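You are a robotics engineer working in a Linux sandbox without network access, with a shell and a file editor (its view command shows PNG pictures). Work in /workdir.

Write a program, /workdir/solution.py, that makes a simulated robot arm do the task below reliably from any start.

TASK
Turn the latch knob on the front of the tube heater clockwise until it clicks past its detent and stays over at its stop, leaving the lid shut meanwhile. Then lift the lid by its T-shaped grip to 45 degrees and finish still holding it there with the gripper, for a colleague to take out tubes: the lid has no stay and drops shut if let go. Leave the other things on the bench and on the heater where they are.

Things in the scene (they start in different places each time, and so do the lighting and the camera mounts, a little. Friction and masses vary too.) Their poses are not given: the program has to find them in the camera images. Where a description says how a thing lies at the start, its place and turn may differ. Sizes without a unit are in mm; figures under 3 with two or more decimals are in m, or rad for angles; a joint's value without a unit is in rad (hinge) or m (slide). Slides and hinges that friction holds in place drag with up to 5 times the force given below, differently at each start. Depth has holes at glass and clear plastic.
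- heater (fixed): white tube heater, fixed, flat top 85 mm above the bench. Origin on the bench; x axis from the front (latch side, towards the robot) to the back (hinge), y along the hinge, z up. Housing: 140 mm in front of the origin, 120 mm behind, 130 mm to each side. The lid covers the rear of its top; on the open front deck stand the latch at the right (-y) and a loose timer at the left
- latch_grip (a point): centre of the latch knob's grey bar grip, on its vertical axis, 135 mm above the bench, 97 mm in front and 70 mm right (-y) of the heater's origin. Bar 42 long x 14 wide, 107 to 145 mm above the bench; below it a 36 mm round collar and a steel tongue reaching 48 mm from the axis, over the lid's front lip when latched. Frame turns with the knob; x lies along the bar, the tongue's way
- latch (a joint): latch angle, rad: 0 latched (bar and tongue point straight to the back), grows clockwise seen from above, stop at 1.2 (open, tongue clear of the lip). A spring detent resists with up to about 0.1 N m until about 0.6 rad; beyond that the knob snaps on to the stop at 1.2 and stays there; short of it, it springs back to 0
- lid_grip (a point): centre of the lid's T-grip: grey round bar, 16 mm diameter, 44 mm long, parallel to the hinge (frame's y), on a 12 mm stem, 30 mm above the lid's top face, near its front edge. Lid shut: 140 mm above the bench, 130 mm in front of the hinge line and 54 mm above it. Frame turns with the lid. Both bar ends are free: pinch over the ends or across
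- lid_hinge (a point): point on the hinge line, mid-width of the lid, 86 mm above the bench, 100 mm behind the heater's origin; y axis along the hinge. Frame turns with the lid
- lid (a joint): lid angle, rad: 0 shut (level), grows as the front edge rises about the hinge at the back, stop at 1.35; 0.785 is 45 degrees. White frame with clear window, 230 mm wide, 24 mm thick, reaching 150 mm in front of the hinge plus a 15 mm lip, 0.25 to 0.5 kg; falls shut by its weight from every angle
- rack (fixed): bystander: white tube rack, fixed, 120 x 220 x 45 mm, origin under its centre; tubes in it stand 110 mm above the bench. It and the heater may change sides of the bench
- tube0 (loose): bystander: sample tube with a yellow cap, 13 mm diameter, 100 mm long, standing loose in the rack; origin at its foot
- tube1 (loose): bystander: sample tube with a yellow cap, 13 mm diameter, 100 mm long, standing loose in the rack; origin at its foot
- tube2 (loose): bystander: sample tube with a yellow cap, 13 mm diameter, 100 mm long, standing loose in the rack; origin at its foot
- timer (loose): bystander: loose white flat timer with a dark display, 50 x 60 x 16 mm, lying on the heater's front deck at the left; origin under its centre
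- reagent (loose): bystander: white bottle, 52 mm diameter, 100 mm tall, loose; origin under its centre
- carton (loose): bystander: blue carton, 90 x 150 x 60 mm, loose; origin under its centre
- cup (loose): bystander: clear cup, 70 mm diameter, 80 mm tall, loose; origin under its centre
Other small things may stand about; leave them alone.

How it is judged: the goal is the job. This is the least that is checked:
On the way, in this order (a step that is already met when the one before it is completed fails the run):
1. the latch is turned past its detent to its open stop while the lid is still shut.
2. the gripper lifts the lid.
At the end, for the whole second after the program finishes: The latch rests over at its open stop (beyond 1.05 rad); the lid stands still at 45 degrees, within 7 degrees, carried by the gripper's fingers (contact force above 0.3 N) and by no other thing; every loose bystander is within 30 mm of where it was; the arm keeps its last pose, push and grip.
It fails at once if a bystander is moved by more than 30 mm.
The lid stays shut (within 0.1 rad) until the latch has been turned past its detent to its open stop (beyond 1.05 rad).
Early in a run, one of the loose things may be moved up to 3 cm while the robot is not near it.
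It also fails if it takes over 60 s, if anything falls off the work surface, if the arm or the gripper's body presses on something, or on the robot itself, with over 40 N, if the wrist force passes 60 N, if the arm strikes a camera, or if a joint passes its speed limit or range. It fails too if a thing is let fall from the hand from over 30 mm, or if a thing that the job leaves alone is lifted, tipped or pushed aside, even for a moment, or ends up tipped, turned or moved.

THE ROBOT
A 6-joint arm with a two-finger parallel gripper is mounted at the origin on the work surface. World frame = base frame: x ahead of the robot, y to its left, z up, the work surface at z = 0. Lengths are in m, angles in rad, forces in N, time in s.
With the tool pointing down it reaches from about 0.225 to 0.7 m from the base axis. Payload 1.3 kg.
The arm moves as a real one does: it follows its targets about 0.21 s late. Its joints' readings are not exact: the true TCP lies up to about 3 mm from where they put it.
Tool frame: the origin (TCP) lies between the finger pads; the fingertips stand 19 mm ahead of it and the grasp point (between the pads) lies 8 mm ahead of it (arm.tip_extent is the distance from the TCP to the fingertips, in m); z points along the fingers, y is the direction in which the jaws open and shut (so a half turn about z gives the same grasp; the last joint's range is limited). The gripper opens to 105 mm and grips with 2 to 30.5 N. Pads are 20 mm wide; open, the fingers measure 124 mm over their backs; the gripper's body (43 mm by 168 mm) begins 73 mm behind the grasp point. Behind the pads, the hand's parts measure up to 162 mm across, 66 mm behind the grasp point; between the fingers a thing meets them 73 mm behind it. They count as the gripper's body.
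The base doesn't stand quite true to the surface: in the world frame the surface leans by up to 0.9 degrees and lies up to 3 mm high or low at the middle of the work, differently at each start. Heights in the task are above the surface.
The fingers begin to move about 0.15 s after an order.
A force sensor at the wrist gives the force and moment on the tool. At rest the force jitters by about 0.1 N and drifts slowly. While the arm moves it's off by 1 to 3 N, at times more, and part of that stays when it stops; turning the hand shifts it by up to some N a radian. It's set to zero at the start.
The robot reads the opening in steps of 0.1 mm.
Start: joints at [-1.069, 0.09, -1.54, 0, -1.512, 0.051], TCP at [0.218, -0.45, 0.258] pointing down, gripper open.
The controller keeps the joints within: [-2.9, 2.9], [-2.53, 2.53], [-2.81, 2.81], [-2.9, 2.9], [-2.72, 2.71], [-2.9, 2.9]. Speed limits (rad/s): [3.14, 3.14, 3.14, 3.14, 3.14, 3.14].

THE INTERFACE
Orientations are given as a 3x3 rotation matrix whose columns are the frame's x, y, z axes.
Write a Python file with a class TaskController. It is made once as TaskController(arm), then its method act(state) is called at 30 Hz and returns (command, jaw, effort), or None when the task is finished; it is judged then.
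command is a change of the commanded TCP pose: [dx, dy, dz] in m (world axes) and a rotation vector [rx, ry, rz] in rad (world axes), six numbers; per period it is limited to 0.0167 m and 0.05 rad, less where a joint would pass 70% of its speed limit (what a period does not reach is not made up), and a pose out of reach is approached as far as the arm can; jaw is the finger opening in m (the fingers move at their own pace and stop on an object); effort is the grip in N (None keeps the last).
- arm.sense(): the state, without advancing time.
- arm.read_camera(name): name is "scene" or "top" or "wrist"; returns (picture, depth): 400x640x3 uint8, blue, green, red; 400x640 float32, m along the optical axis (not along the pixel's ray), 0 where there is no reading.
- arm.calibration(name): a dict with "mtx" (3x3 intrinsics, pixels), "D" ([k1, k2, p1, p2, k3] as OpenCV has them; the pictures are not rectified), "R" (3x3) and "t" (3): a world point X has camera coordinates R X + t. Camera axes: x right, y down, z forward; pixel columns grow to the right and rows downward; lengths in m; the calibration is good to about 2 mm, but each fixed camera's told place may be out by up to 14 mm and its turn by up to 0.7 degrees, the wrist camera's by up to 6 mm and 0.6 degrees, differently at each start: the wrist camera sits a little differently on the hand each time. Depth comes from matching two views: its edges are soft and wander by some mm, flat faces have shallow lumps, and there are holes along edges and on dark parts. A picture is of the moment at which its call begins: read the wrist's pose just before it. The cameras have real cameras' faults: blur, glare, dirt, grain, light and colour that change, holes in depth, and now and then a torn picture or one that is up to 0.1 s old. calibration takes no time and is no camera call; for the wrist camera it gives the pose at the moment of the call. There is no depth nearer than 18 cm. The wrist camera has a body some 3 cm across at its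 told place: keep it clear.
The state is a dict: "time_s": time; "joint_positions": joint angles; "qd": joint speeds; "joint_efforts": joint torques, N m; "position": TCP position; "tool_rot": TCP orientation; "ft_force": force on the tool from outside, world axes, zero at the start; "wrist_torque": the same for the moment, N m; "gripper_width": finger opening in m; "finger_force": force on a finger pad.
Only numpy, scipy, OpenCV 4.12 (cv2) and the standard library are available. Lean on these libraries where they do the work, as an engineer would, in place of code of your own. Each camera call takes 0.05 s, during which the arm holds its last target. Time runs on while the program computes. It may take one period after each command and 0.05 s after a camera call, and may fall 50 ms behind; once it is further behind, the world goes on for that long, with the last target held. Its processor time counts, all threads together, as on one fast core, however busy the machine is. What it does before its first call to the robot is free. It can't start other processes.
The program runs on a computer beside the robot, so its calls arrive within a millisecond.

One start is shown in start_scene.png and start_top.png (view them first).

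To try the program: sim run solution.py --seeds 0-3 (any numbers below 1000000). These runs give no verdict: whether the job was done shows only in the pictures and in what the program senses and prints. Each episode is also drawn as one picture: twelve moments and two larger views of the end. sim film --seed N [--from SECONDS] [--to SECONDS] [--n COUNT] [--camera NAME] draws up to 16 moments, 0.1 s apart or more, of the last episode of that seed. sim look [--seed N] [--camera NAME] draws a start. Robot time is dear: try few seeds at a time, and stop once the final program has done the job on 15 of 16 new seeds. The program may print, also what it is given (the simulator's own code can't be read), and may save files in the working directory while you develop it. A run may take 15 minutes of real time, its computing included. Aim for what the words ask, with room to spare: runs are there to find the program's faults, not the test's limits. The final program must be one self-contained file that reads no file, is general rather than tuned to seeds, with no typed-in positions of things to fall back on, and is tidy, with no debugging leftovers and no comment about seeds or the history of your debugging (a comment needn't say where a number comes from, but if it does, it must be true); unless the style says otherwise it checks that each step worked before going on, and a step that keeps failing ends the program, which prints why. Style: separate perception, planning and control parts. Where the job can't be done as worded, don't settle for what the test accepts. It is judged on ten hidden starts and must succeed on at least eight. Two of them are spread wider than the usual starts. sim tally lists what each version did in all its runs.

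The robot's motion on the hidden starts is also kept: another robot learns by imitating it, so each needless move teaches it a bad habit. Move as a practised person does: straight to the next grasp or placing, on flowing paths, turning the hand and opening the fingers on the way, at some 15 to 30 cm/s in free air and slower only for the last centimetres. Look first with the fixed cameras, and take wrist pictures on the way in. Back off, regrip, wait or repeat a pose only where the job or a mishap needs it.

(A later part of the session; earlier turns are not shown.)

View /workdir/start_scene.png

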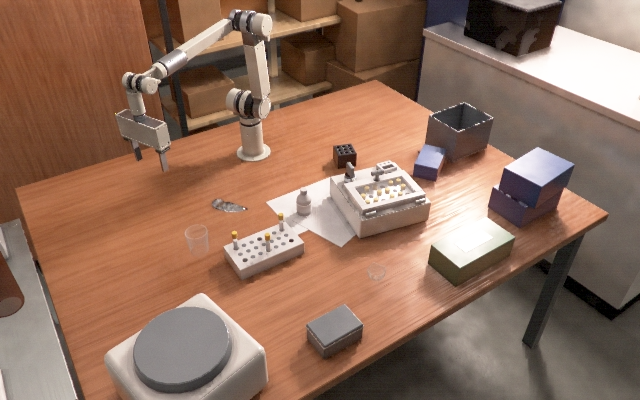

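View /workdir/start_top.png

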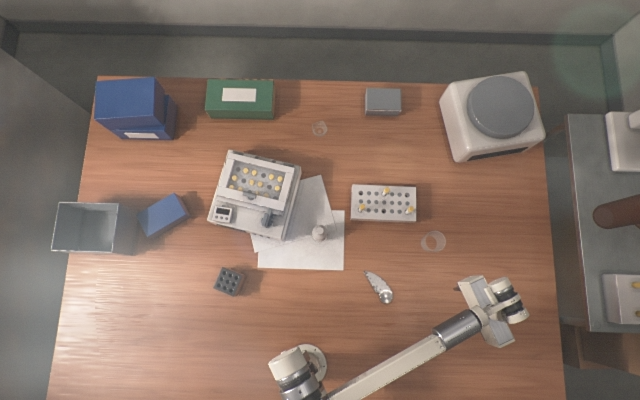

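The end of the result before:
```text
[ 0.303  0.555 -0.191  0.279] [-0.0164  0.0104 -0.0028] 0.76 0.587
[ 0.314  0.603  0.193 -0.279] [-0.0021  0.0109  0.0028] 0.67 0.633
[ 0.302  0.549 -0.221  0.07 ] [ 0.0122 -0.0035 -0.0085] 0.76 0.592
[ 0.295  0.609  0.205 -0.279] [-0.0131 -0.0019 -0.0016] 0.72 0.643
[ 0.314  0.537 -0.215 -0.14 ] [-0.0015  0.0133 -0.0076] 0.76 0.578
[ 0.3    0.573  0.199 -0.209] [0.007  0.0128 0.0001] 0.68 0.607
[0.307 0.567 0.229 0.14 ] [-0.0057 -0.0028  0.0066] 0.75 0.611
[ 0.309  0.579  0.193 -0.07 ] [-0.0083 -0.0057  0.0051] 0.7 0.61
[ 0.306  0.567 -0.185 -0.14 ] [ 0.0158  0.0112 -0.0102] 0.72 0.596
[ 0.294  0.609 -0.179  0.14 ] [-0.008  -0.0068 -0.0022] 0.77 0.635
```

```bash
cd /workdir; mkdir -p look; (sed '/^if __name__/,$d' dev/coarse.py; cat <<'E'
import pickle,os
def Rz(a): return Rotation.from_rotvec([0,0,a]).as_matrix()
def Ry(a): return Rotation.from_rotvec([0,a,0]).as_matrix()
D=np.diag([1.,-1,-1])
class TaskController:
    def __init__(s,arm): s.arm=arm; s.g=s.run(); s.log=[]; s.pics=[]
    def act(s,st):
        s.st=st; r=next(s.g,None); s.log.append((st,s.p.copy(),s.R.copy()))
        if r is None: pickle.dump((s.b,s.log,s.pics),open('/workdir/look/%d.pkl'%os.getpid(),'wb'))
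        return r
    def snap(s):
        st=s.arm.sense(); c=s.arm.calibration('wrist'); s.pics.append((st,c,*s.arm.read_camera('wrist')))
    def move(s,p,R,T,jaw=.105,snaps=()):
        p0,R0=s.p,s.R; w=Rotation.from_matrix(R@R0.T).as_rotvec(); n=int(T*30)
        for i in range(1,n+1):
            u=i/n; u=u**3*(10-15*u+6*u*u)
            q=p0+(p-p0)*u; Q=Rotation.from_rotvec(w*u).as_matrix()@R0
            c=np.r_[q-s.p,Rotation.from_matrix(Q@s.R.T).as_rotvec()]; s.p,s.R=q,Q
            if i in snaps: s.snap()
            yield c,jaw,10
    def run(s):
        s.p,s.R=s.st['position'],s.st['tool_rot']
        s.snap()
        b,_=find(s.arm.read_camera('top')[1],s.arm.calibration('top')); s.b=b
        o=np.array([b[1],b[2],0]); H=Rz(b[3])
        yield from s.move(o+H@[-.11,-.07,.27],H@Ry(-.3)@D,3,.05,(60,70,80,90))
        yield from s.move(s.p,s.R,.5,.05); s.snap(); s.snap()
        yield from s.move(o+H@[-.097,-.07,.21],H@D,1,.05,(15,))
        yield from s.move(s.p,s.R,.5,.05); s.snap()
        yield from s.move(o+H@[.046,0,.225],H@Ry(-.2)@Rz(-.3)@D,1.5,.05)
        yield from s.move(s.p,s.R,.5,.05); s.snap()
E
) > dev/look.py; sim run dev/look.py --seeds 0-1; ls look pics
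cat > dev/v2.py <<'E'
import pickle,glob,cv2,numpy as np,sys
sys.path.insert(0,'dev')
out=[]
for f in sorted(glob.glob('look/*.pkl')):
  b,log,pics=pickle.load(open(f,'rb')); col=[]
  for st,c,im,z in [pics[i] for i in (3,5,8)]:
    v,u=np.mgrid[:400,:640]
    p=cv2.undistortPoints(np.stack([u,v],-1).reshape(-1,1,2).astype(np.float32),c['mtx'],c['D']).reshape(400,640,2)
    P=(np.dstack([p*z[...,None],z])-c['t'])@c['R']
    h=cv2.applyColorMap(np.clip((P[...,2]-.06)/.1*255,0,255).astype(np.uint8),cv2.COLORMAP_TURBO);h[z==0]=0
    col.append(np.hstack([im,h]))
  out.append(np.vstack(col))
  print(b)
  for st,p,R in log[::12]: print(round(st['time_s'],2),st['joint_positions'].round(2),((st['position']-p)*1e3).round(1),st['ft_force'].round(1),st['wrist_torque'].round(3))
for i,o in enumerate(out): cv2.imwrite('pics/w%d.png'%i,o)
E
python3 dev/v2.py
```

View /workdir/pics/w0.png

View /workdir/pics/w1.png

```text
seed 0: ran (8.95 s, 0.1 s of it while the program computed)
  peaks (forces smoothed over 0.04 s; joint_speed as a share of its limit): {'wrist_N': 0.69, 'joint_speed': 0.37}
seed 1: ran (8.93 s, 0.08 s of it while the program computed)
  peaks (forces smoothed over 0.04 s; joint_speed as a share of its limit): {'wrist_N': 0.31, 'joint_speed': 0.19}
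seed 0 drawn, picture: /workdir/pics/film_12_0.png
seed 1 drawn, picture: /workdir/pics/film_12_1.png
2 run
look:
4075.pkl
4078.pkl

pics:
d.png
film_12_0.png
film_12_1.png
tops.png
(np.float64(0.3086514513991185), np.float64(0.603), np.float64(0.19299999999999995), np.float64(-0.2792526803190927))
0.0 [-1.07  0.09 -1.54  0.   -1.51  0.05] [-0. -0. -0.] [0. 0. 0.] [-0.    -0.001  0.   ]
0.6 [-1.07  0.09 -1.55  0.   -1.51  0.05] [ -5.4 -13.    0. ] [-0.3 -0.4 -0.1] [-0.017  0.007  0.001]
1.0 [-1.   -0.   -1.63  0.01 -1.49  0.06] [-18.4 -44.6   0.3] [-0.4 -0.1 -0.7] [-0.006  0.035 -0.004]
1.4 [-0.81 -0.2  -1.81  0.01 -1.47  0.13] [-30.6 -75.7   0. ] [-1.2  1.1 -0.7] [0.008 0.082 0.001]
1.8 [-0.43 -0.39 -1.96 -0.01 -1.43  0.33] [-34.8 -88.8  -0.3] [-2.8  0.4 -0.9] [ 0.025  0.144 -0.002]
2.25 [ 0.07 -0.38 -1.96 -0.1  -1.37  0.61] [-26.1 -62.4  -0. ] [-2.7  0.4 -0.3] [0.084 0.198 0.028]
2.7 [ 0.34 -0.23 -1.85 -0.17 -1.31  0.74] [-18.1 -39.4   1. ] [-4.1 -0.1 -2. ] [0.016 0.274 0.01 ]
3.15 [ 0.45 -0.12 -1.76 -0.21 -1.29  0.78] [ -5.1 -11.7   1.2] [-4.2 -1.1 -2. ] [0.008 0.296 0.009]
3.6 [ 0.47 -0.1  -1.74 -0.21 -1.28  0.79] [ 0.1 -1.1  1.2] [-4.8 -1.1 -1.7] [0.001 0.309 0.017]
4.1 [ 0.47 -0.09 -1.74 -0.21 -1.28  0.79] [ 0.  -0.5  2.4] [-4.7 -1.4 -1.6] [0.002 0.314 0.002]
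4.55 [ 0.44 -0.04 -1.7  -0.15 -1.31  0.74] [-3.5  1.3 19.5] [-4.  -0.5 -1.5] [-0.007  0.276  0.007]
4.95 [ 0.37  0.1  -1.61 -0.04 -1.39  0.66] [-1.7 -0.1 11.8] [-4.4 -1.  -0.5] [-0.028  0.192  0.032]
5.35 [ 0.35  0.14 -1.58 -0.   -1.41  0.63] [ 0.2 -0.5  1.8] [-4.7 -0.8  0.3] [-0.034  0.166  0.037]
5.8 [ 0.35  0.15 -1.58 -0.   -1.41  0.63] [-4.2 -1.3  0.9] [-4.9 -1.1 -0.2] [-0.034  0.172  0.038]
6.2 [ 0.35  0.19 -1.53 -0.02 -1.4   0.67] [-34.   -6.5  -1.7] [-5.  -1.   0.1] [-0.03   0.189  0.03 ]
6.6 [ 0.35  0.33 -1.35 -0.06 -1.36  0.81] [-40.3  -8.5  -2.2] [-4.3 -1.1 -0.7] [-0.012  0.184  0.016]
7.0 [ 0.35  0.47 -1.18 -0.11 -1.35  0.93] [-10.7  -5.   -0.1] [-3.1 -0.1 -0.6] [0.016 0.195 0.002]
7.4 [ 0.35  0.5  -1.14 -0.12 -1.34  0.95] [-0.2 -0.9  1.2] [-3.1 -0.4 -0.7] [0.015 0.211 0.01 ]
(np.float64(0.29129326303398567), np.float64(0.555), np.float64(-0.19100000000000006), np.float64(0.2792526803190927))
0.0 [-1.07  0.09 -1.54  0.   -1.51  0.05] [-0. -0. -0.] [0. 0. 0.] [0.006 0.004 0.002]
0.58 [-1.07  0.09 -1.54  0.   -1.51  0.05] [-5.6 -3.7  0.1] [-0.1  0.3  0. ] [-0.01   0.015  0.001]
0.98 [-1.04  0.07 -1.55  0.01 -1.5  -0.01] [-18.  -12.3   0.1] [0.3 0.1 0.1] [0.009 0.015 0.005]
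1.38 [-0.97  0.04 -1.59  0.04 -1.46 -0.15] [-30.7 -20.2  -1. ] [1.2 1.4 0.6] [0.007 0.031 0.011]
1.78 [-0.86  0.01 -1.61  0.1  -1.42 -0.36] [-36.  -23.7  -1.2] [0.3 2.5 0.9] [0.006 0.06  0.045]
2.23 [-0.74  0.02 -1.59  0.16 -1.38 -0.62] [-26.4 -14.7   0.2] [2.4 3.9 0.5] [0.009 0.064 0.063]
2.68 [-0.66  0.05 -1.56  0.21 -1.36 -0.81] [-17.3  -8.5   0.8] [0.7 3.9 1.4] [-0.017  0.112  0.082]
3.13 [-0.63  0.09 -1.53  0.23 -1.35 -0.91] [-4.7 -2.7  0.1] [-0.2  4.8  1.5] [-0.036  0.113  0.087]
3.58 [-0.62  0.09 -1.52  0.24 -1.35 -0.93] [-0.2 -0.2  0.3] [0.  4.9 0.7] [-0.042  0.121  0.09 ]
4.08 [-0.62  0.09 -1.52  0.24 -1.35 -0.93] [-0.3 -0.1  1.5] [0.1 5.  1.1] [-0.031  0.127  0.092]
4.53 [-0.58  0.14 -1.5   0.17 -1.36 -0.89] [-3.5 -1.2 18.5] [0.9 5.1 1. ] [-0.025  0.084  0.088]
4.93 [-0.51  0.25 -1.44  0.04 -1.41 -0.8 ] [-1.9 -0.3 10.8] [0.9 5.1 0.1] [0.015 0.017 0.095]
5.33 [-0.49  0.28 -1.42  0.   -1.43 -0.77] [-0.1 -0.1  0.9] [1.  5.5 0. ] [ 0.032 -0.01   0.091]
5.78 [-0.49  0.28 -1.42  0.   -1.44 -0.77] [-3.4 -3.1 -0. ] [1.3 5.1 0. ] [0.024 0.004 0.084]
6.18 [-0.46  0.29 -1.41  0.02 -1.43 -0.7 ] [-25.9 -23.4  -2.9] [1.1 4.9 0.3] [0.003 0.015 0.09 ]
6.58 [-0.38  0.32 -1.36  0.07 -1.38 -0.5 ] [-30.8 -28.2  -3.6] [0.6 4.3 1. ] [-0.005  0.034  0.081]
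6.98 [-0.31  0.34 -1.32  0.11 -1.33 -0.33] [-9.  -7.8 -0.8] [0.9 3.9 0.5] [-0.002  0.06   0.069]
7.38 [-0.3   0.35 -1.31  0.11 -1.31 -0.3 ] [-0.5 -0.5  0.2] [0.8 3.8 0.9] [-0.022  0.083  0.069]
```

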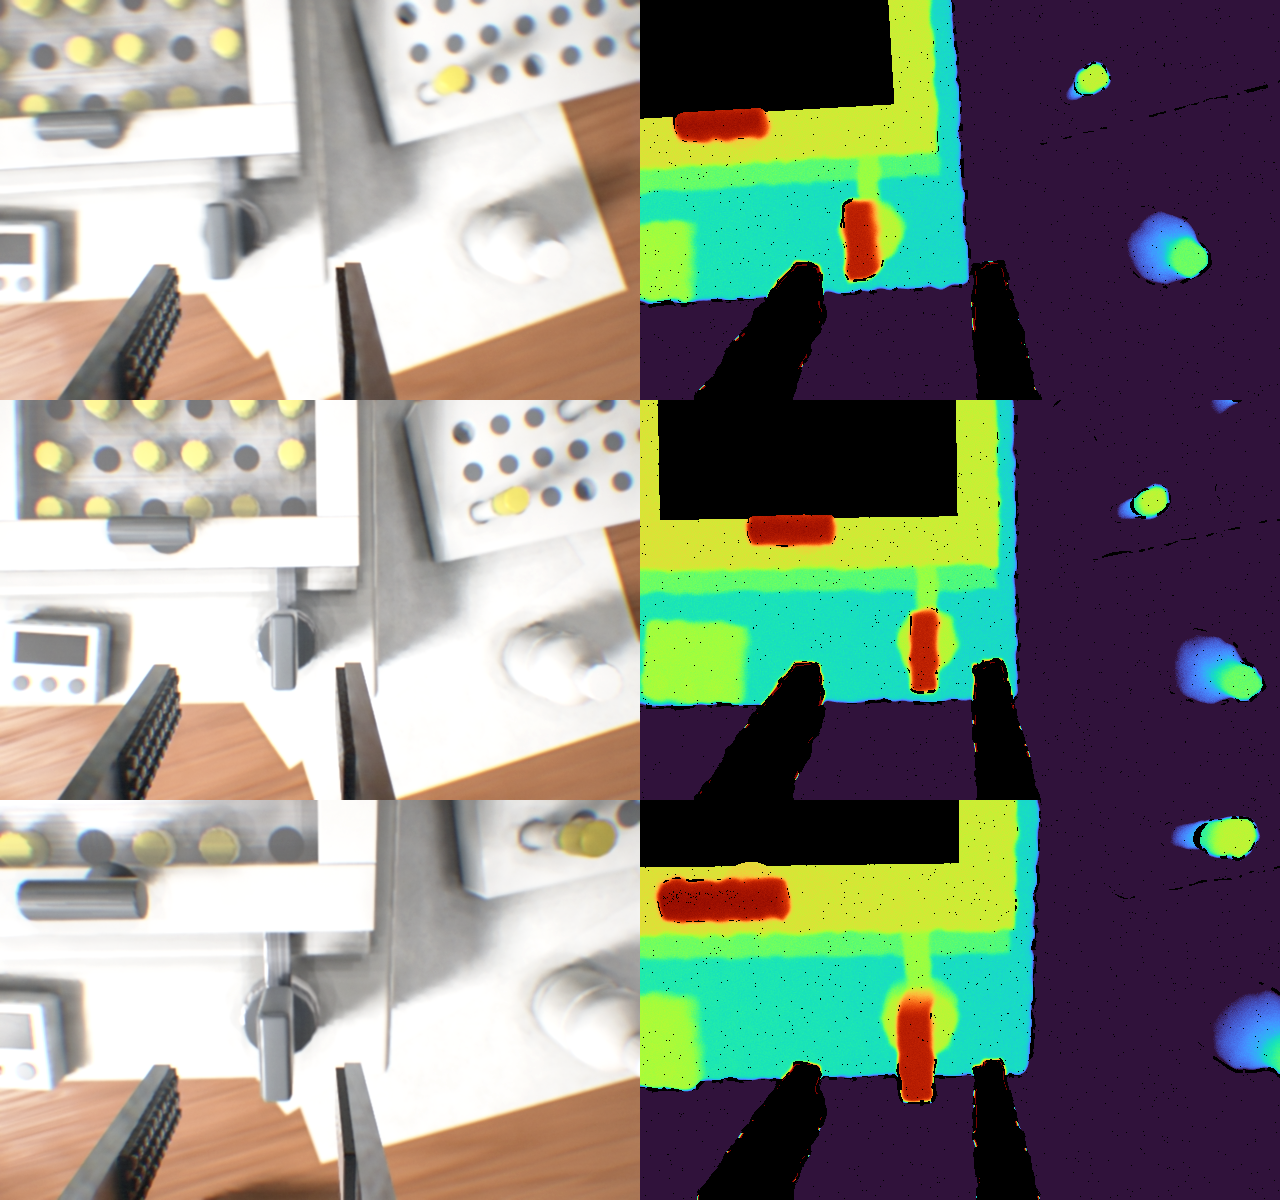

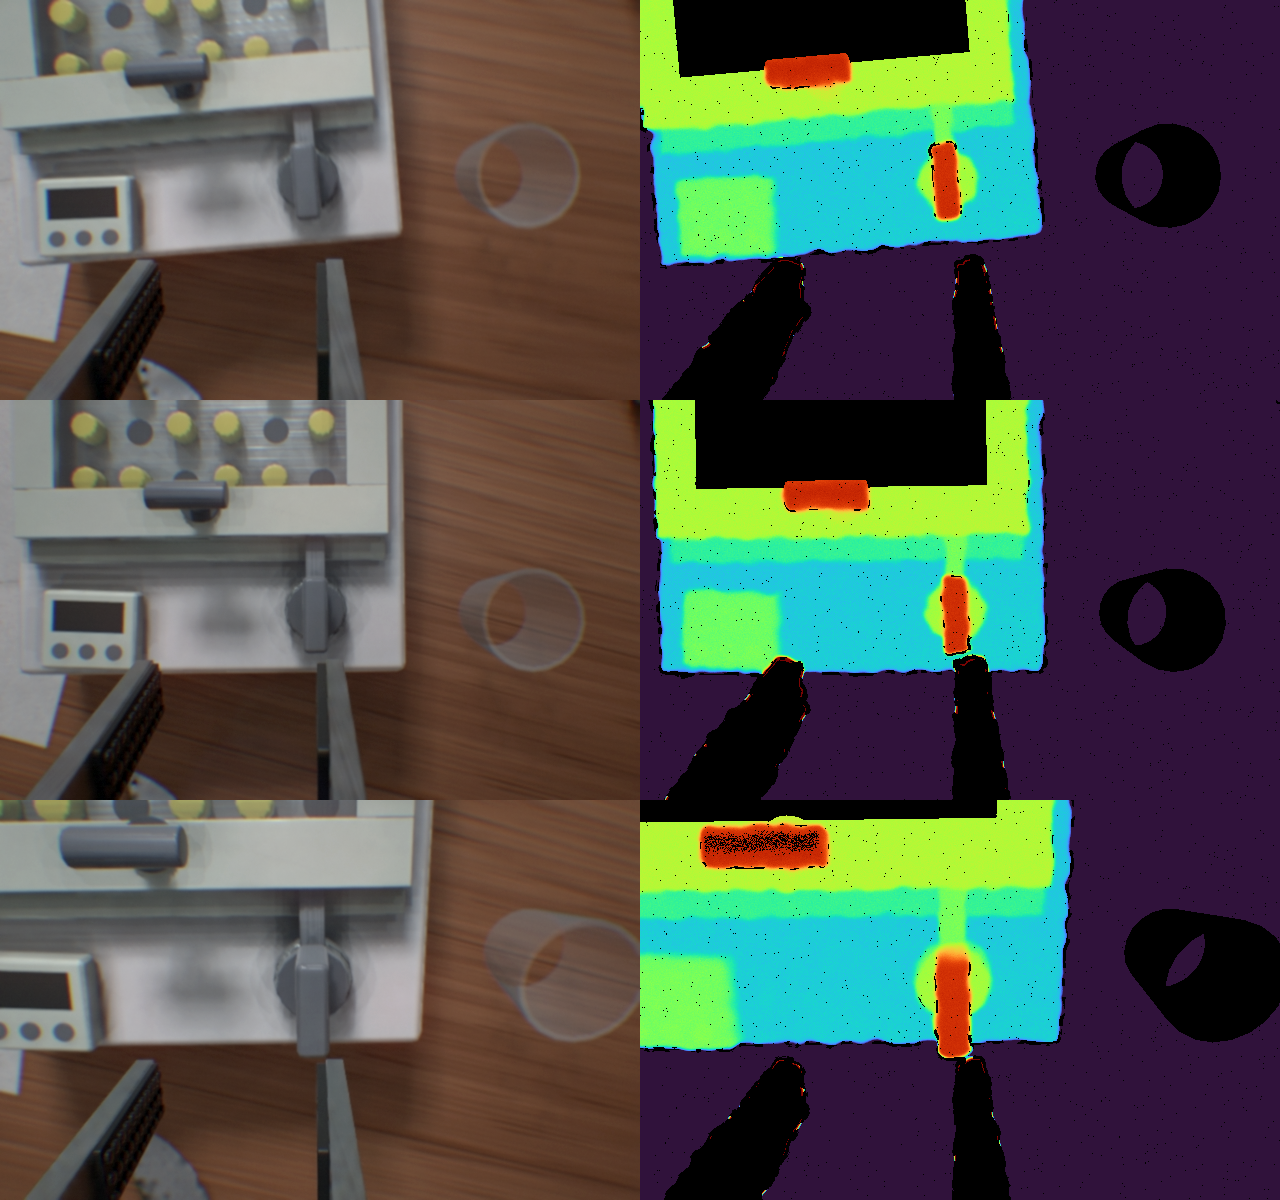

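```bash
cd /workdir; cat > dev/v3.py <<'E'
import pickle,glob,cv2,numpy as np
out=[]
for f in sorted(glob.glob('data/s*.pkl')):
    d=pickle.load(open(f,'rb'));st=d['st'];c=d['wrist_cal']
    im,z=d['wrist'][0]
    im=np.clip(im*1.6,0,255).astype(np.uint8)
    m=cv2.morphologyEx(((z<.19)).astype(np.uint8),cv2.MORPH_OPEN,np.ones((5,5)))
    cs,_=cv2.findContours(m,0,1); cv2.drawContours(im,cs,-1,(0,255,0),1)
    for s in (-1,1):
        for x in (-.01,.01):
            for y in (.0525,.062):
                q=c['mtx']@(c['R']@(st['position']+st['tool_rot']@[x,s*y,.019])+c['t']); cv2.circle(im,tuple((q[:2]/q[2]).round().astype(int)),2,(0,0,255),-1)
    out.append(im[220:]); print((st['tool_rot'].T@(-c['R'].T@c['t']-st['position'])).round(4))
cv2.imwrite('pics/f.png',np.vstack([np.hstack(out[i:i+2]) for i in range(0,10,2)]))
E
python3 dev/v3.py
cat > dev/kin.py <<'E'
import pickle,glob,numpy as np
from scipy.optimize import least_squares
from scipy.spatial.transform import Rotation as Ro
S=[l[0] for f in glob.glob('look/*.pkl') for l in pickle.load(open(f,'rb'))[1][::3]]
def fk(q,p,sg):
    R=np.eye(3);x=np.zeros(3)
    offs=[(0,0,p[0]),(0,0,0),(p[1],p[6],p[2]),(p[3],0,p[4]),(0,0,0),(p[7],0,p[5])]
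    for a,o,s,qq in zip('zyyzyz',offs,sg,q):
        x=x+R@o; 
        if o is offs[5]: pass
        R=R@Ro.from_euler(a,s*qq).as_matrix()
    return x,R
import itertools
for sg in itertools.product([1,-1],repeat=6):
    E=[Ro.from_matrix(fk(s['joint_positions'],np.zeros(8),sg)[1].T@s['tool_rot']) for s in S[::10]]
    e=max((a*E[0].inv()).magnitude() for a in E)
    if e<.02:
        r=least_squares(lambda p:np.concatenate([fk(s['joint_positions'],p,sg)[0]-s['position'] for s in S]),np.ones(8)*.1)
        print(sg,e,E[0].as_rotvec(),r.x.round(4),abs(r.fun).max())
E
python3 dev/kin.py
```

View /workdir/pics/f.png

```text
[ 0.081   0.0204 -0.1257]
[ 0.081   0.0204 -0.1256]
[ 0.081   0.0205 -0.1256]
[ 0.081   0.0205 -0.1256]
[ 0.081   0.0204 -0.1257]
[ 0.081   0.0205 -0.1257]
[ 0.081   0.0204 -0.1257]
[ 0.081   0.0204 -0.1256]
[ 0.081   0.0204 -0.1257]
[ 0.081   0.0205 -0.1257]
(1, 1, -1, 1, -1, 1) 2.3952960078636844e-16 [-6.82564731e-17 -2.99064905e-18  3.14159265e+00] [ 0.2196  0.0063  0.3273 -0.0055  0.4517  0.2682 -0.025  -0.012 ] 0.00829558970195221
```

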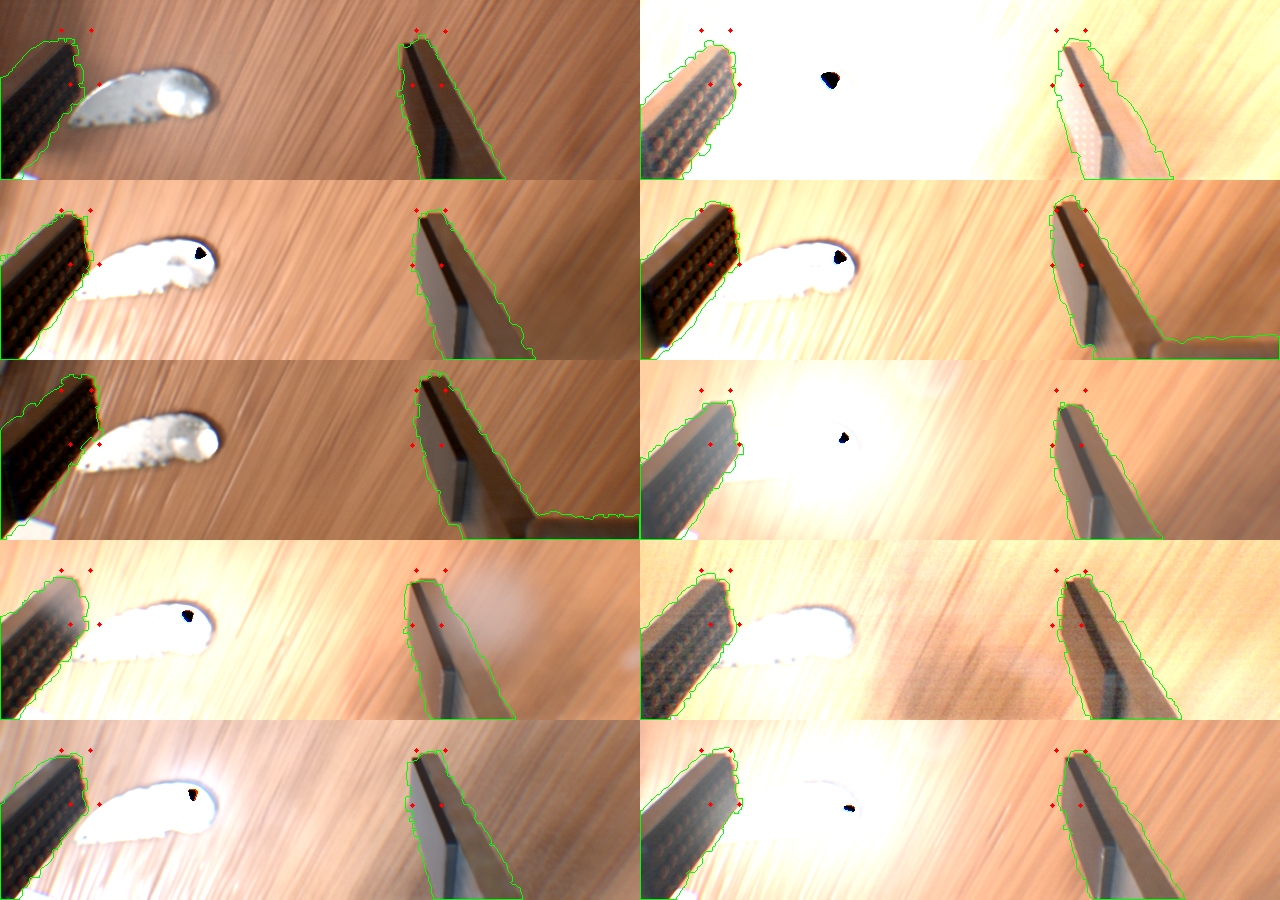

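```bash
cd /workdir; cat > dev/fing.py <<'E'
import pickle,glob,cv2,numpy as np
from scipy.optimize import minimize
D=[]
for f in sorted(glob.glob('data/s*.pkl')):
    d=pickle.load(open(f,'rb'))
    for im,z in d['wrist']: D.append((d['st'],d['wrist_cal'],im,z))
def one(st,c,z,s,p,draw=None):
    hw0,hw1,t0,t1,g=p; w=st['gripper_width']/2
    P=np.array([[sx*hw,s*(w+y),zz] for hw,t,zz in((hw0,t0,.019),(hw1,t1,-.03)) for sx in(-1,1) for y in(0,t)])
    X=(st['position']+P@st['tool_rot'].T)@c['R'].T+c['t']; uv=(X@c['mtx'].T); uv=uv[:,:2]/uv[:,2:]
    tip=uv[:4].mean(0).round().astype(int); lo=tip-[40,45]; 
    T=np.zeros((100,80),np.uint8); cv2.fillConvexPoly(T,cv2.convexHull(((uv-lo)*16).round().astype(np.int32)),255,cv2.LINE_AA,4)
    T=cv2.dilate(T,cv2.getStructuringElement(2,(2*int(g)+1,)*2))
    M=np.pad((z==0).astype(np.float32),80,'edge'); r=28
    W=M[80+lo[1]-r:80+lo[1]+100+r,80+lo[0]-r:80+lo[0]+80+r]
    S=cv2.matchTemplate(W,T.astype(np.float32)/255,cv2.TM_SQDIFF); e,_,at,_=cv2.minMaxLoc(S)
    sh=np.array(at)-r
    if draw is not None: cv2.polylines(draw,[cv2.convexHull((uv+sh).round().astype(np.int32))],True,(0,255,0))
    return e/8000,sh
import itertools
res=sorted((np.mean([one(st,c,z,s,p)[0] for st,c,im,z in D[::2] for s in(-1,1)]),p) for p in itertools.product((.006,.007,.008,.009,.01),(.01,.012,.014),(.005,.006,.007,.008),(.008,.0095,.012),(0,2,3)))
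for r in res[:8]: print(r)
p=res[0][1]; out=[]
for st,c,im,z in D:
    im=im.copy(); r=[one(st,c,z,s,p,im) for s in(-1,1)]; print([(round(e,3),sh.tolist()) for e,sh in r]); out.append(im[220:])
out=out[::2];cv2.imwrite('pics/f.png',np.vstack([np.hstack(out[i:i+2]) for i in range(0,10,2)]))
E
python3 dev/fing.py
```

View /workdir/pics/f.png

```text
(np.float64(0.032079019260406495), (0.01, 0.01, 0.008, 0.0095, 2))
(np.float64(0.03225096778869629), (0.009, 0.012, 0.008, 0.008, 3))
(np.float64(0.03236740655899048), (0.01, 0.01, 0.008, 0.008, 2))
(np.float64(0.03244207210540771), (0.01, 0.01, 0.007, 0.0095, 3))
(np.float64(0.03253922157287597), (0.01, 0.014, 0.008, 0.0095, 0))
(np.float64(0.03260661029815674), (0.01, 0.012, 0.008, 0.012, 0))
(np.float64(0.03262982006072999), (0.01, 0.01, 0.007, 0.012, 2))
(np.float64(0.03267265539169311), (0.009, 0.01, 0.008, 0.008, 3))
[(0.026, [-17, 9]), (0.041, [-13, 13])]
[(0.02, [-17, 8]), (0.039, [-14, 8])]
[(0.032, [-1, 14]), (0.028, [5, 11])]
[(0.032, [0, 15]), (0.03, [5, 10])]
[(0.036, [-7, 4]), (0.029, [1, 2])]
[(0.032, [-8, 4]), (0.034, [1, 1])]
[(0.033, [1, -6]), (0.029, [-2, -9])]
[(0.027, [2, -8]), (0.031, [-3, -10])]
[(0.037, [2, -14]), (0.035, [3, -16])]
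[(0.038, [2, -15]), (0.031, [4, -15])]
[(0.039, [1, 12]), (0.028, [0, 13])]
[(0.028, [2, 11]), (0.032, [0, 13])]
[(0.034, [-12, 6]), (0.033, [-6, 9])]
[(0.034, [-12, 6]), (0.028, [-7, 9])]
[(0.026, [-4, 7]), (0.042, [8, 6])]
[(0.034, [-4, 8]), (0.04, [8, 5])]
[(0.028, [-12, 5]), (0.029, [-5, 2])]
[(0.025, [-11, 5]), (0.04, [-6, 1])]
[(0.02, [1, 2]), (0.036, [8, 2])]
[(0.019, [2, 2]), (0.033, [9, 3])]
```

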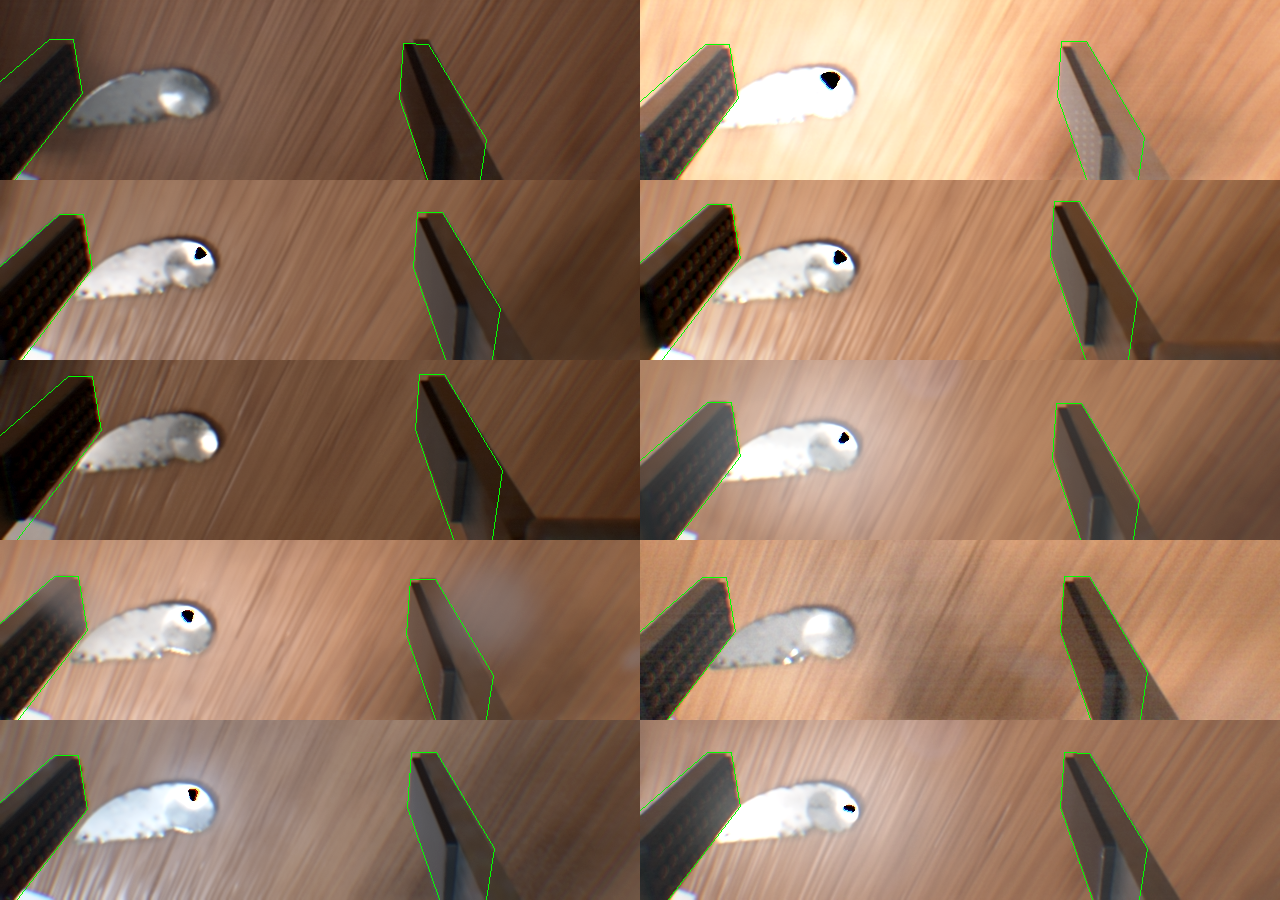

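```bash
cd /workdir; cat > solution.py <<'E'
"""Unlatch a tube heater, lift its lid to 45 degrees and hold it there.

Perception finds the heater with a fixed camera, then its two grips with the
wrist camera. Planning lays smooth paths in the heater's frame. Control follows
them, yields to contact forces and checks every step.

A hand pose is (x, y, z, yaw, lean): the grasp point, the hand's turn about the
vertical, and how far the fingers point forward from straight down.
"""
from collections import namedtuple

import cv2
import numpy as np
from scipy.spatial.transform import Rotation

PERIOD = 1 / 30

# The heater, in its own frame (m, rad).
DECK_Z, LID_Z = 0.085, 0.110
HOUSING_X, HOUSING_HALF_Y = (-0.140, 0.120), 0.130
LID_X, LID_HALF_Y = (-0.050, 0.100), 0.115
KNOB = np.array([-0.097, -0.070, 0.135])
KNOB_TOP, KNOB_LENGTH, KNOB_WIDTH = 0.145, 0.042, 0.014
GRIP = np.array([-0.030, 0.0, 0.140])
GRIP_TOP, GRIP_LENGTH, GRIP_WIDTH = 0.148, 0.044, 0.016
HINGE = np.array([0.100, 0.0, 0.086])
LATCH_STOP, LATCH_OPEN = 1.2, 1.05
LID_GOAL = np.radians(45)

# The hand, in the tool frame (m).
GRASP_AHEAD = 0.008
PAD_HALF_WIDTH, TIP_THICKNESS, FINGER_THICKNESS = 0.010, 0.008, 0.0095
JAW_WIDE = 0.105


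class StepFailed(Exception):
    """A step did not work; the message says why."""


def about_z(angle):
    return Rotation.from_euler("z", angle).as_matrix()


def wrap(angle, period=2 * np.pi):
    return (angle + period / 2) % period - period / 2


def to_world(heater, pose):
    """Carry a hand pose from the heater's frame (x, y, z, yaw) to the world."""
    return np.r_[heater[:3] + about_z(heater[3]) @ pose[:3], pose[3] + heater[3], pose[4]]


def to_heater(heater, pose):
    return np.r_[(pose[:3] - heater[:3]) @ about_z(heater[3]), wrap(pose[3] - heater[3]), pose[4]]


# ---------------------------------------------------------------- perception

Bar = namedtuple("Bar", "top heading")  # middle of its top face, direction of its length


def depth_to_points(depth, cal, stride):
    """World points of every stride-th pixel, as an image; NaN where there is no depth."""
    z = depth[::stride, ::stride]
    v, u = np.indices(z.shape, np.float32) * stride
    pixels = np.dstack([u, v]).reshape(-1, 1, 2)
    rays = cv2.undistortPoints(pixels, cal["mtx"], cal["D"]).reshape(*z.shape, 2)
    z = np.where(z > 0, z, np.nan)[..., None]
    return (np.dstack([rays * z, z]) - cal["t"]) @ cal["R"]


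def fit_bench(points):
    """Coefficients (a, b, c) of the bench plane z = a x + b y + c."""
    x, y, z = points.T
    near = points[(x > 0.05) & (x < 0.85) & (abs(y) < 0.6) & (abs(z) < 0.05)][::7]
    if len(near) < 200:
        return None
    design = np.c_[near[:, :2], np.ones(len(near))]
    plane = np.array([0, 0, np.median(near[:, 2])])
    for band in (0.02, 0.012, 0.008, 0.006):
        inlier = abs(design @ plane - near[:, 2]) < band
        plane = np.linalg.lstsq(design[inlier], near[inlier, 2], rcond=None)[0]
    return plane


def find_heater(depth, cal):
    """Rough heater frame from a fixed camera, or None: its outline matched to a height map."""
    cell, corner, shape, half = 0.006, np.array([0.1, -0.7]), (160, 234), 38
    points = depth_to_points(depth, cal, 1).reshape(-1, 3)
    points = points[np.isfinite(points[:, 2])]
    bench = fit_bench(points)
    if bench is None:
        return None
    height = points[:, 2] - points[:, :2] @ bench[:2] - bench[2]
    bins = [corner[i] + cell * np.arange(shape[i] + 1) for i in range(2)]
    count = np.histogram2d(*points[:, :2].T, bins)[0]
    mean = np.histogram2d(*points[:, :2].T, bins, weights=height)[0] / np.maximum(count, 1)
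    votes = [np.float32((count > 0) * (np.exp(-0.5 * ((mean - level) / 0.012) ** 2) - 0.3))
             for level in (0, DECK_Z, LID_Z)]

    grid = np.dstack(np.mgrid[-half:half + 1, -half:half + 1]) * cell
    best_score, best = 0.15, None
    for yaw in np.radians(np.arange(-80, 81, 4)):
        x, y = np.moveaxis(grid @ about_z(yaw)[:2, :2], 2, 0)

        def box(x_range, half_y, margin=0.0):
            return (x > x_range[0] - margin) & (x < x_range[1] + margin) & (abs(y) < half_y + margin)

        lid, housing = box(LID_X, LID_HALF_Y), box(HOUSING_X, HOUSING_HALF_Y)
        whole = box(HOUSING_X, HOUSING_HALF_Y, 0.025)
        score = sum(cv2.matchTemplate(vote, np.float32(part), cv2.TM_CCORR)
                    for vote, part in zip(votes, (whole & ~housing, housing & ~lid, lid)))
        _, peak, _, (col, row) = cv2.minMaxLoc(score / whole.sum())
        if peak > best_score:
            centre = corner + (np.array([row, col]) + half + 0.5) * cell
            best_score, best = peak, np.r_[centre, 0.0, yaw]
    return best


def find_mount_error(depth, cal, state, tip_extent):
    """How far the wrist camera sees the fingertips from where they are (camera axes), or None.

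    The fingers are too near to have depth, so their outlines show as holes.
    """
    size, search, pad = np.array([80, 100]), 28, 100
    holes = np.pad(np.float32(depth == 0), pad, "edge")
    errors = []
    for side in (-1, 1):
        corners = np.array([[x, side * (state["gripper_width"] / 2 + y), z]
                            for z, thickness in ((tip_extent, TIP_THICKNESS), (-0.03, FINGER_THICKNESS))
                            for x in (-PAD_HALF_WIDTH, PAD_HALF_WIDTH) for y in (0, thickness)])
        seen = (state["position"] + corners @ state["tool_rot"].T) @ cal["R"].T + cal["t"]
        pixels = (seen / seen[:, 2:] @ cal["mtx"].T)[:, :2]
        origin = np.int32(pixels[:4].mean(0).round()) - size // 2
        outline = np.zeros(size[::-1], np.float32)
        cv2.fillConvexPoly(outline, cv2.convexHull(np.int32((pixels - origin).round())), 1)
        outline = cv2.dilate(outline, cv2.getStructuringElement(cv2.MORPH_ELLIPSE, (5, 5)))
        (u0, v0), (u1, v1) = origin + pad - search, origin + pad + search + size
        misfit, _, at, _ = cv2.minMaxLoc(cv2.matchTemplate(holes[v0:v1, u0:u1], outline, cv2.TM_SQDIFF))
        if misfit > 0.08 * outline.size:
            return None
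        errors.append((np.array(at) - search) * seen[:4, 2].mean() / np.diag(cal["mtx"])[:2])
    return np.r_[np.mean(errors, 0), 0.0]


def find_bar(points, heater, place, length, width):
    """The whole, raised bar of the given size near a place on the heater, or None."""
    expected = heater[:3] + about_z(heater[3]) @ place
    height = points[..., 2] - heater[2]
    near = np.linalg.norm(points[..., :2] - expected[:2], axis=2) < 0.065
    raised = np.uint8(near & (height > 0.127) & (height < 0.170))
    count, labels = cv2.connectedComponents(cv2.morphologyEx(raised, cv2.MORPH_OPEN, np.ones((2, 2))))
    for label in range(1, count):
        blob = points[(labels == label) & (raised > 0)]
        if len(blob) < 100:
            continue
        face = blob[abs(blob[:, 2] - np.percentile(blob[:, 2], 80)) < 0.004]
        centre = face[:, :2].mean(0)
        variance, axes = np.linalg.eigh(np.cov(face[:, :2].T))
        size = np.sqrt(12 * variance)
        if abs(size[1] - length) < 0.006 and abs(size[0] - width) < 0.006:
            return Bar(np.r_[centre, np.percentile(face[:, 2], 70)], np.arctan2(axes[1, 1], axes[0, 1]))
    return None


class HeaterTracker:
    """Refines the heater's frame from wrist pictures; medians drop late or torn ones."""

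    def __init__(self, rough, tip_extent):
        self.frame = rough
        self.tip_extent = tip_extent
        self.mount_errors = []
        self.sightings = []

    def _points(self, depth, cal):
        error = np.median(self.mount_errors, 0) if self.mount_errors else np.zeros(3)
        return depth_to_points(depth, dict(cal, t=cal["t"] + error), 2)

    def see_fingers(self, depth, cal, state):
        error = find_mount_error(depth, cal, state, self.tip_extent)
        if error is not None:
            self.mount_errors.append(error)

    def see_grips(self, depth, cal):
        points = self._points(depth, cal)
        knob = find_bar(points, self.frame, KNOB, KNOB_LENGTH, KNOB_WIDTH)
        grip = find_bar(points, self.frame, GRIP, GRIP_LENGTH, GRIP_WIDTH)
        if knob is None or grip is None:
            return
        seen, model = (grip.top - knob.top)[:2], (GRIP - KNOB)[:2]
        if abs(np.linalg.norm(seen) - np.linalg.norm(model)) > 0.005:
            return
        yaw = wrap(np.arctan2(seen[1], seen[0]) - np.arctan2(model[1], model[0]))
        self.sightings.append(np.r_[knob.top, yaw])
        *top, yaw = np.median(self.sightings, 0)
        self.frame = np.r_[top - about_z(yaw) @ np.r_[KNOB[:2], KNOB_TOP], yaw]

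    def is_sure(self):
        """Whether at least two pictures agree with the frame."""
        if len(self.sightings) < 2:
            return False
        tops = np.array(self.sightings)[:, :3]
        return np.sum(np.linalg.norm(tops - np.median(tops, 0), axis=1) < 0.0025) >= 2

    def latch_angle(self, depth, cal):
        """The latch's angle in a wrist picture, or None if the knob is not in full view."""
        knob = find_bar(self._points(depth, cal), self.frame, KNOB, KNOB_LENGTH, KNOB_WIDTH)
        if knob is None:
            return None
        return wrap(self.frame[3] - knob.heading - LATCH_STOP / 2, np.pi) + LATCH_STOP / 2


# ------------------------------------------------------------------ planning

FREE_SPEED, NEAR_SPEED, LAST_SPEED, LIFT_SPEED = 0.27, 0.16, 0.08, 0.10
TURN_SPEED, LATCH_SPEED = 1.2, 0.9
VERTICAL_REACH, WRIST_LENGTH = 0.66, 0.27


class Path:
    """A timed path through (pose, speed) legs, with eased ends and rounded corners."""

    def __init__(self, start, legs, blend=0.4, turn_speed=TURN_SPEED):
        poses, times = [start], [0.0]
        for pose, speed in legs:
            change = pose - poses[-1]
            times.append(times[-1] + max(np.linalg.norm(change[:3]) / speed,
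                                         np.linalg.norm(change[3:]) / turn_speed, 1e-3))
            poses.append(pose)
        self._poses, self._times = np.array(poses), times
        self._delays = np.linspace(0, blend, 41)
        self._weights = np.hanning(41) / np.hanning(41).sum()
        self.arrivals = [t + blend / 2 for t in times[1:]]
        self.duration = times[-1] + blend

    def at(self, t):
        return np.array([np.interp(t - self._delays, self._times, axis) @ self._weights
                         for axis in self._poses.T])


def hand_at(point, up=0.0, back=0.0, yaw=0.0, lean=0.0):
    return np.r_[point + [-back, 0, up], yaw, lean]


def grip_point(lid_angle):
    return HINGE + Rotation.from_euler("y", lid_angle).apply(GRIP - HINGE)


def lid_lean(heater):
    """The hand's lean at the lid: upright, unless the raised grip is too far for that."""
    distance = np.linalg.norm(to_world(heater, hand_at(grip_point(LID_GOAL)))[:2])
    return np.clip((distance - VERTICAL_REACH) / WRIST_LENGTH, 0.0, 0.5)


def plan_approach(start):
    """To just above the knob, by a leg from which the wrist camera sees both grips."""
    return Path(start, [(hand_at(KNOB, up=0.125, back=0.015, lean=0.17), FREE_SPEED),
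                        (hand_at(KNOB, up=0.075, back=0.003, lean=0.08), 0.12),
                        (hand_at(KNOB, up=0.035), 0.12),
                        (hand_at(KNOB, up=-0.002), LAST_SPEED)], blend=0.55)


def plan_regrasp(start, point, lean=0.0):
    """Up and over to a grasp on one of the grips, with the hand square to the heater."""
    return Path(start, [(np.r_[start[:2], max(start[2], KNOB[2] + 0.035), start[3:]], NEAR_SPEED),
                        (hand_at(point, up=0.035, lean=lean), NEAR_SPEED),
                        (hand_at(point, lean=lean), LAST_SPEED)])


def plan_turn(start):
    return Path(start, [(np.r_[start[:3], -LATCH_STOP, 0.0], LAST_SPEED)], turn_speed=LATCH_SPEED)


def plan_lid(start, from_angle, to_angle):
    """Along the grip's arc. The hand keeps its lean; the round bar pivots between the pads."""
    shift = start[:3] - grip_point(from_angle)
    return Path(start, [(np.r_[grip_point(angle) + shift, start[3:]], LIFT_SPEED)
                        for angle in np.linspace(from_angle, to_angle, 17)[1:]], blend=0.6)


def lid_angle_at(point):
    arm, shut = point - HINGE, GRIP - HINGE
    return np.arctan2(arm[2], -arm[0]) - np.arctan2(shut[2], -shut[0])
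E
cat > dev/off.py <<'E'
import sys,pickle,glob,time,numpy as np
sys.path.insert(0,'.')
from solution import *
for f in sorted(glob.glob('data/s*.pkl')):
    d=pickle.load(open(f,'rb')); t=time.process_time()
    print(find_heater(d['top'][0][1],d['top_cal']).round(3),round(time.process_time()-t,2),np.round(find_heater(d['scene'][0][1],d['scene_cal']),3) if find_heater(d['scene'][0][1],d['scene_cal']) is not None else None)
for f in sorted(glob.glob('look/*.pkl')):
    b,log,pics=pickle.load(open(f,'rb'))
    T=HeaterTracker(np.array([b[1],b[2],0,b[3]]),.019)
    st,c,im,z=pics[0];T.see_fingers(z,c,st); print(T.mount_errors)
    for st,c,im,z in pics[1:]:
        n=len(T.sightings);t=time.process_time();T.see_grips(z,c);t=time.process_time()-t
        P=T._points(z,c)
        print(round(t,3),(T.sightings[-1]*1e3).round(1) if len(T.sightings)>n else None,T.latch_angle(z,c),find_mount_error(z,c,st,.019),find_bar(P,T.frame,GRIP,.044,.016))
E
python3 dev/off.py
```

```text
[ 0.553 -0.193  0.     0.279] 0.67 [ 0.565 -0.211  0.     0.279]
[ 0.601  0.191  0.    -0.279] 0.67 [ 0.583  0.191  0.    -0.279]
[ 0.547 -0.223  0.     0.07 ] 0.57 [ 0.547 -0.217  0.     0.   ]
[ 0.607  0.209  0.    -0.279] 0.62 None
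[ 0.541 -0.217  0.    -0.14 ] 0.59 [ 0.541 -0.229  0.    -0.14 ]
[ 0.571  0.197  0.    -0.209] 0.58 [ 0.559  0.203  0.    -0.209]
[0.571 0.227 0.    0.14 ] 0.59 [0.583 0.233 0.    0.209]
[ 0.577  0.191  0.    -0.07 ] 0.59 [ 0.577  0.191  0.    -0.07 ]
[ 0.565 -0.187  0.    -0.14 ] 0.58 [ 0.559 -0.175  0.    -0.14 ]
[ 0.613 -0.175  0.     0.14 ] 0.6 [ 0.589 -0.169  0.     0.209]
[array([0.00065727, 0.00410916, 0.        ])]
0.044 None None [0.00098619 0.00427373 0.        ] None
0.045 None 0.006173371913029135 [0.00082179 0.0046024  0.        ] None
0.049 [ 478.8  152.6  151.8 -263.8] -0.009999387706781993 [0.00131495 0.00443814 0.        ] Bar(top=array([0.561227  , 0.20235476, 0.15507092]), heading=np.float64(1.3124302169948754))
0.04 [ 480.3  152.9  151.6 -262.6] 0.0027583951198487666 [0.00098616 0.0047667  0.        ] Bar(top=array([0.5619908 , 0.20235713, 0.15479279]), heading=np.float64(1.3145564266617484))
0.044 [ 479.9  152.8  151.6 -261. ] 0.011620132872729783 [0.00131497 0.00443821 0.        ] Bar(top=array([0.56223409, 0.20287237, 0.15473055]), heading=np.float64(1.3150261731709745))
0.042 [ 480.   152.5  151.5 -258.6] 0.0016773202754868377 [0.00115053 0.00460239 0.        ] Bar(top=array([0.56234629, 0.2029073 , 0.15477312]), heading=np.float64(1.3139624291410474))
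0.038 [ 480.9  152.5  151.5 -261.4] 0.031187001736068143 [0.00131487 0.00460226 0.        ] Bar(top=array([0.56247086, 0.20210004, 0.15488183]), heading=np.float64(1.3218592686996387))
0.045 [ 482.3  151.8  151.  -261.1] -0.0014568509213069847 [0.00098619 0.00476689 0.        ] Bar(top=array([0.56354587, 0.20119906, 0.15465903]), heading=np.float64(1.3283088948688742))
0.034 None None None None
[array([-0.00493131,  0.00295873,  0.        ])]
0.042 None -0.010556799134728956 [-0.00509567  0.00312316  0.        ] None
0.041 [ 492.7 -306.8  148.3  284.5] -0.01988252859793216 [-0.00493139  0.00295882  0.        ] Bar(top=array([ 0.53669929, -0.2219958 ,  0.14949111]), heading=np.float64(1.8595455709828113))
0.043 [ 494.7 -306.8  148.2  289.9] 0.016440703749980634 [-0.00509565  0.00279439  0.        ] Bar(top=array([ 0.53791839, -0.22237053,  0.14944213]), heading=np.float64(1.86208092172636))
0.039 [ 495.6 -306.6  148.4  299.1] 0.021625406700297112 [-0.00493116  0.0029587   0.        ] Bar(top=array([ 0.5381126 , -0.22174347,  0.14940116]), heading=np.float64(1.844653531074662))
0.041 [ 495.5 -306.3  148.3  291.7] -0.030223404732834802 [-0.00509559  0.00345187  0.        ] Bar(top=array([ 0.53850417, -0.22210152,  0.14947661]), heading=np.float64(1.865986304912215))
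0.039 [ 495.4 -306.6  148.3  292.4] -0.033826573887029476 [-0.00509546  0.00328739  0.        ] Bar(top=array([ 0.5385608 , -0.22184315,  0.14950116]), heading=np.float64(1.8613462410381514))
0.041 [ 495.6 -306.5  148.3  294.5] -0.03780452428447456 [-0.00509537  0.00345169  0.        ] Bar(top=array([ 0.53857113, -0.22162056,  0.14950872]), heading=np.float64(1.8568355043631979))
0.039 [ 497.3 -305.2  147.4  307.1] -0.019976425710515167 [-0.0049312   0.00312309  0.        ] Bar(top=array([ 0.53889953, -0.2205189 ,  0.14829288]), heading=np.float64(1.864987607922089))
0.035 None None None None
```

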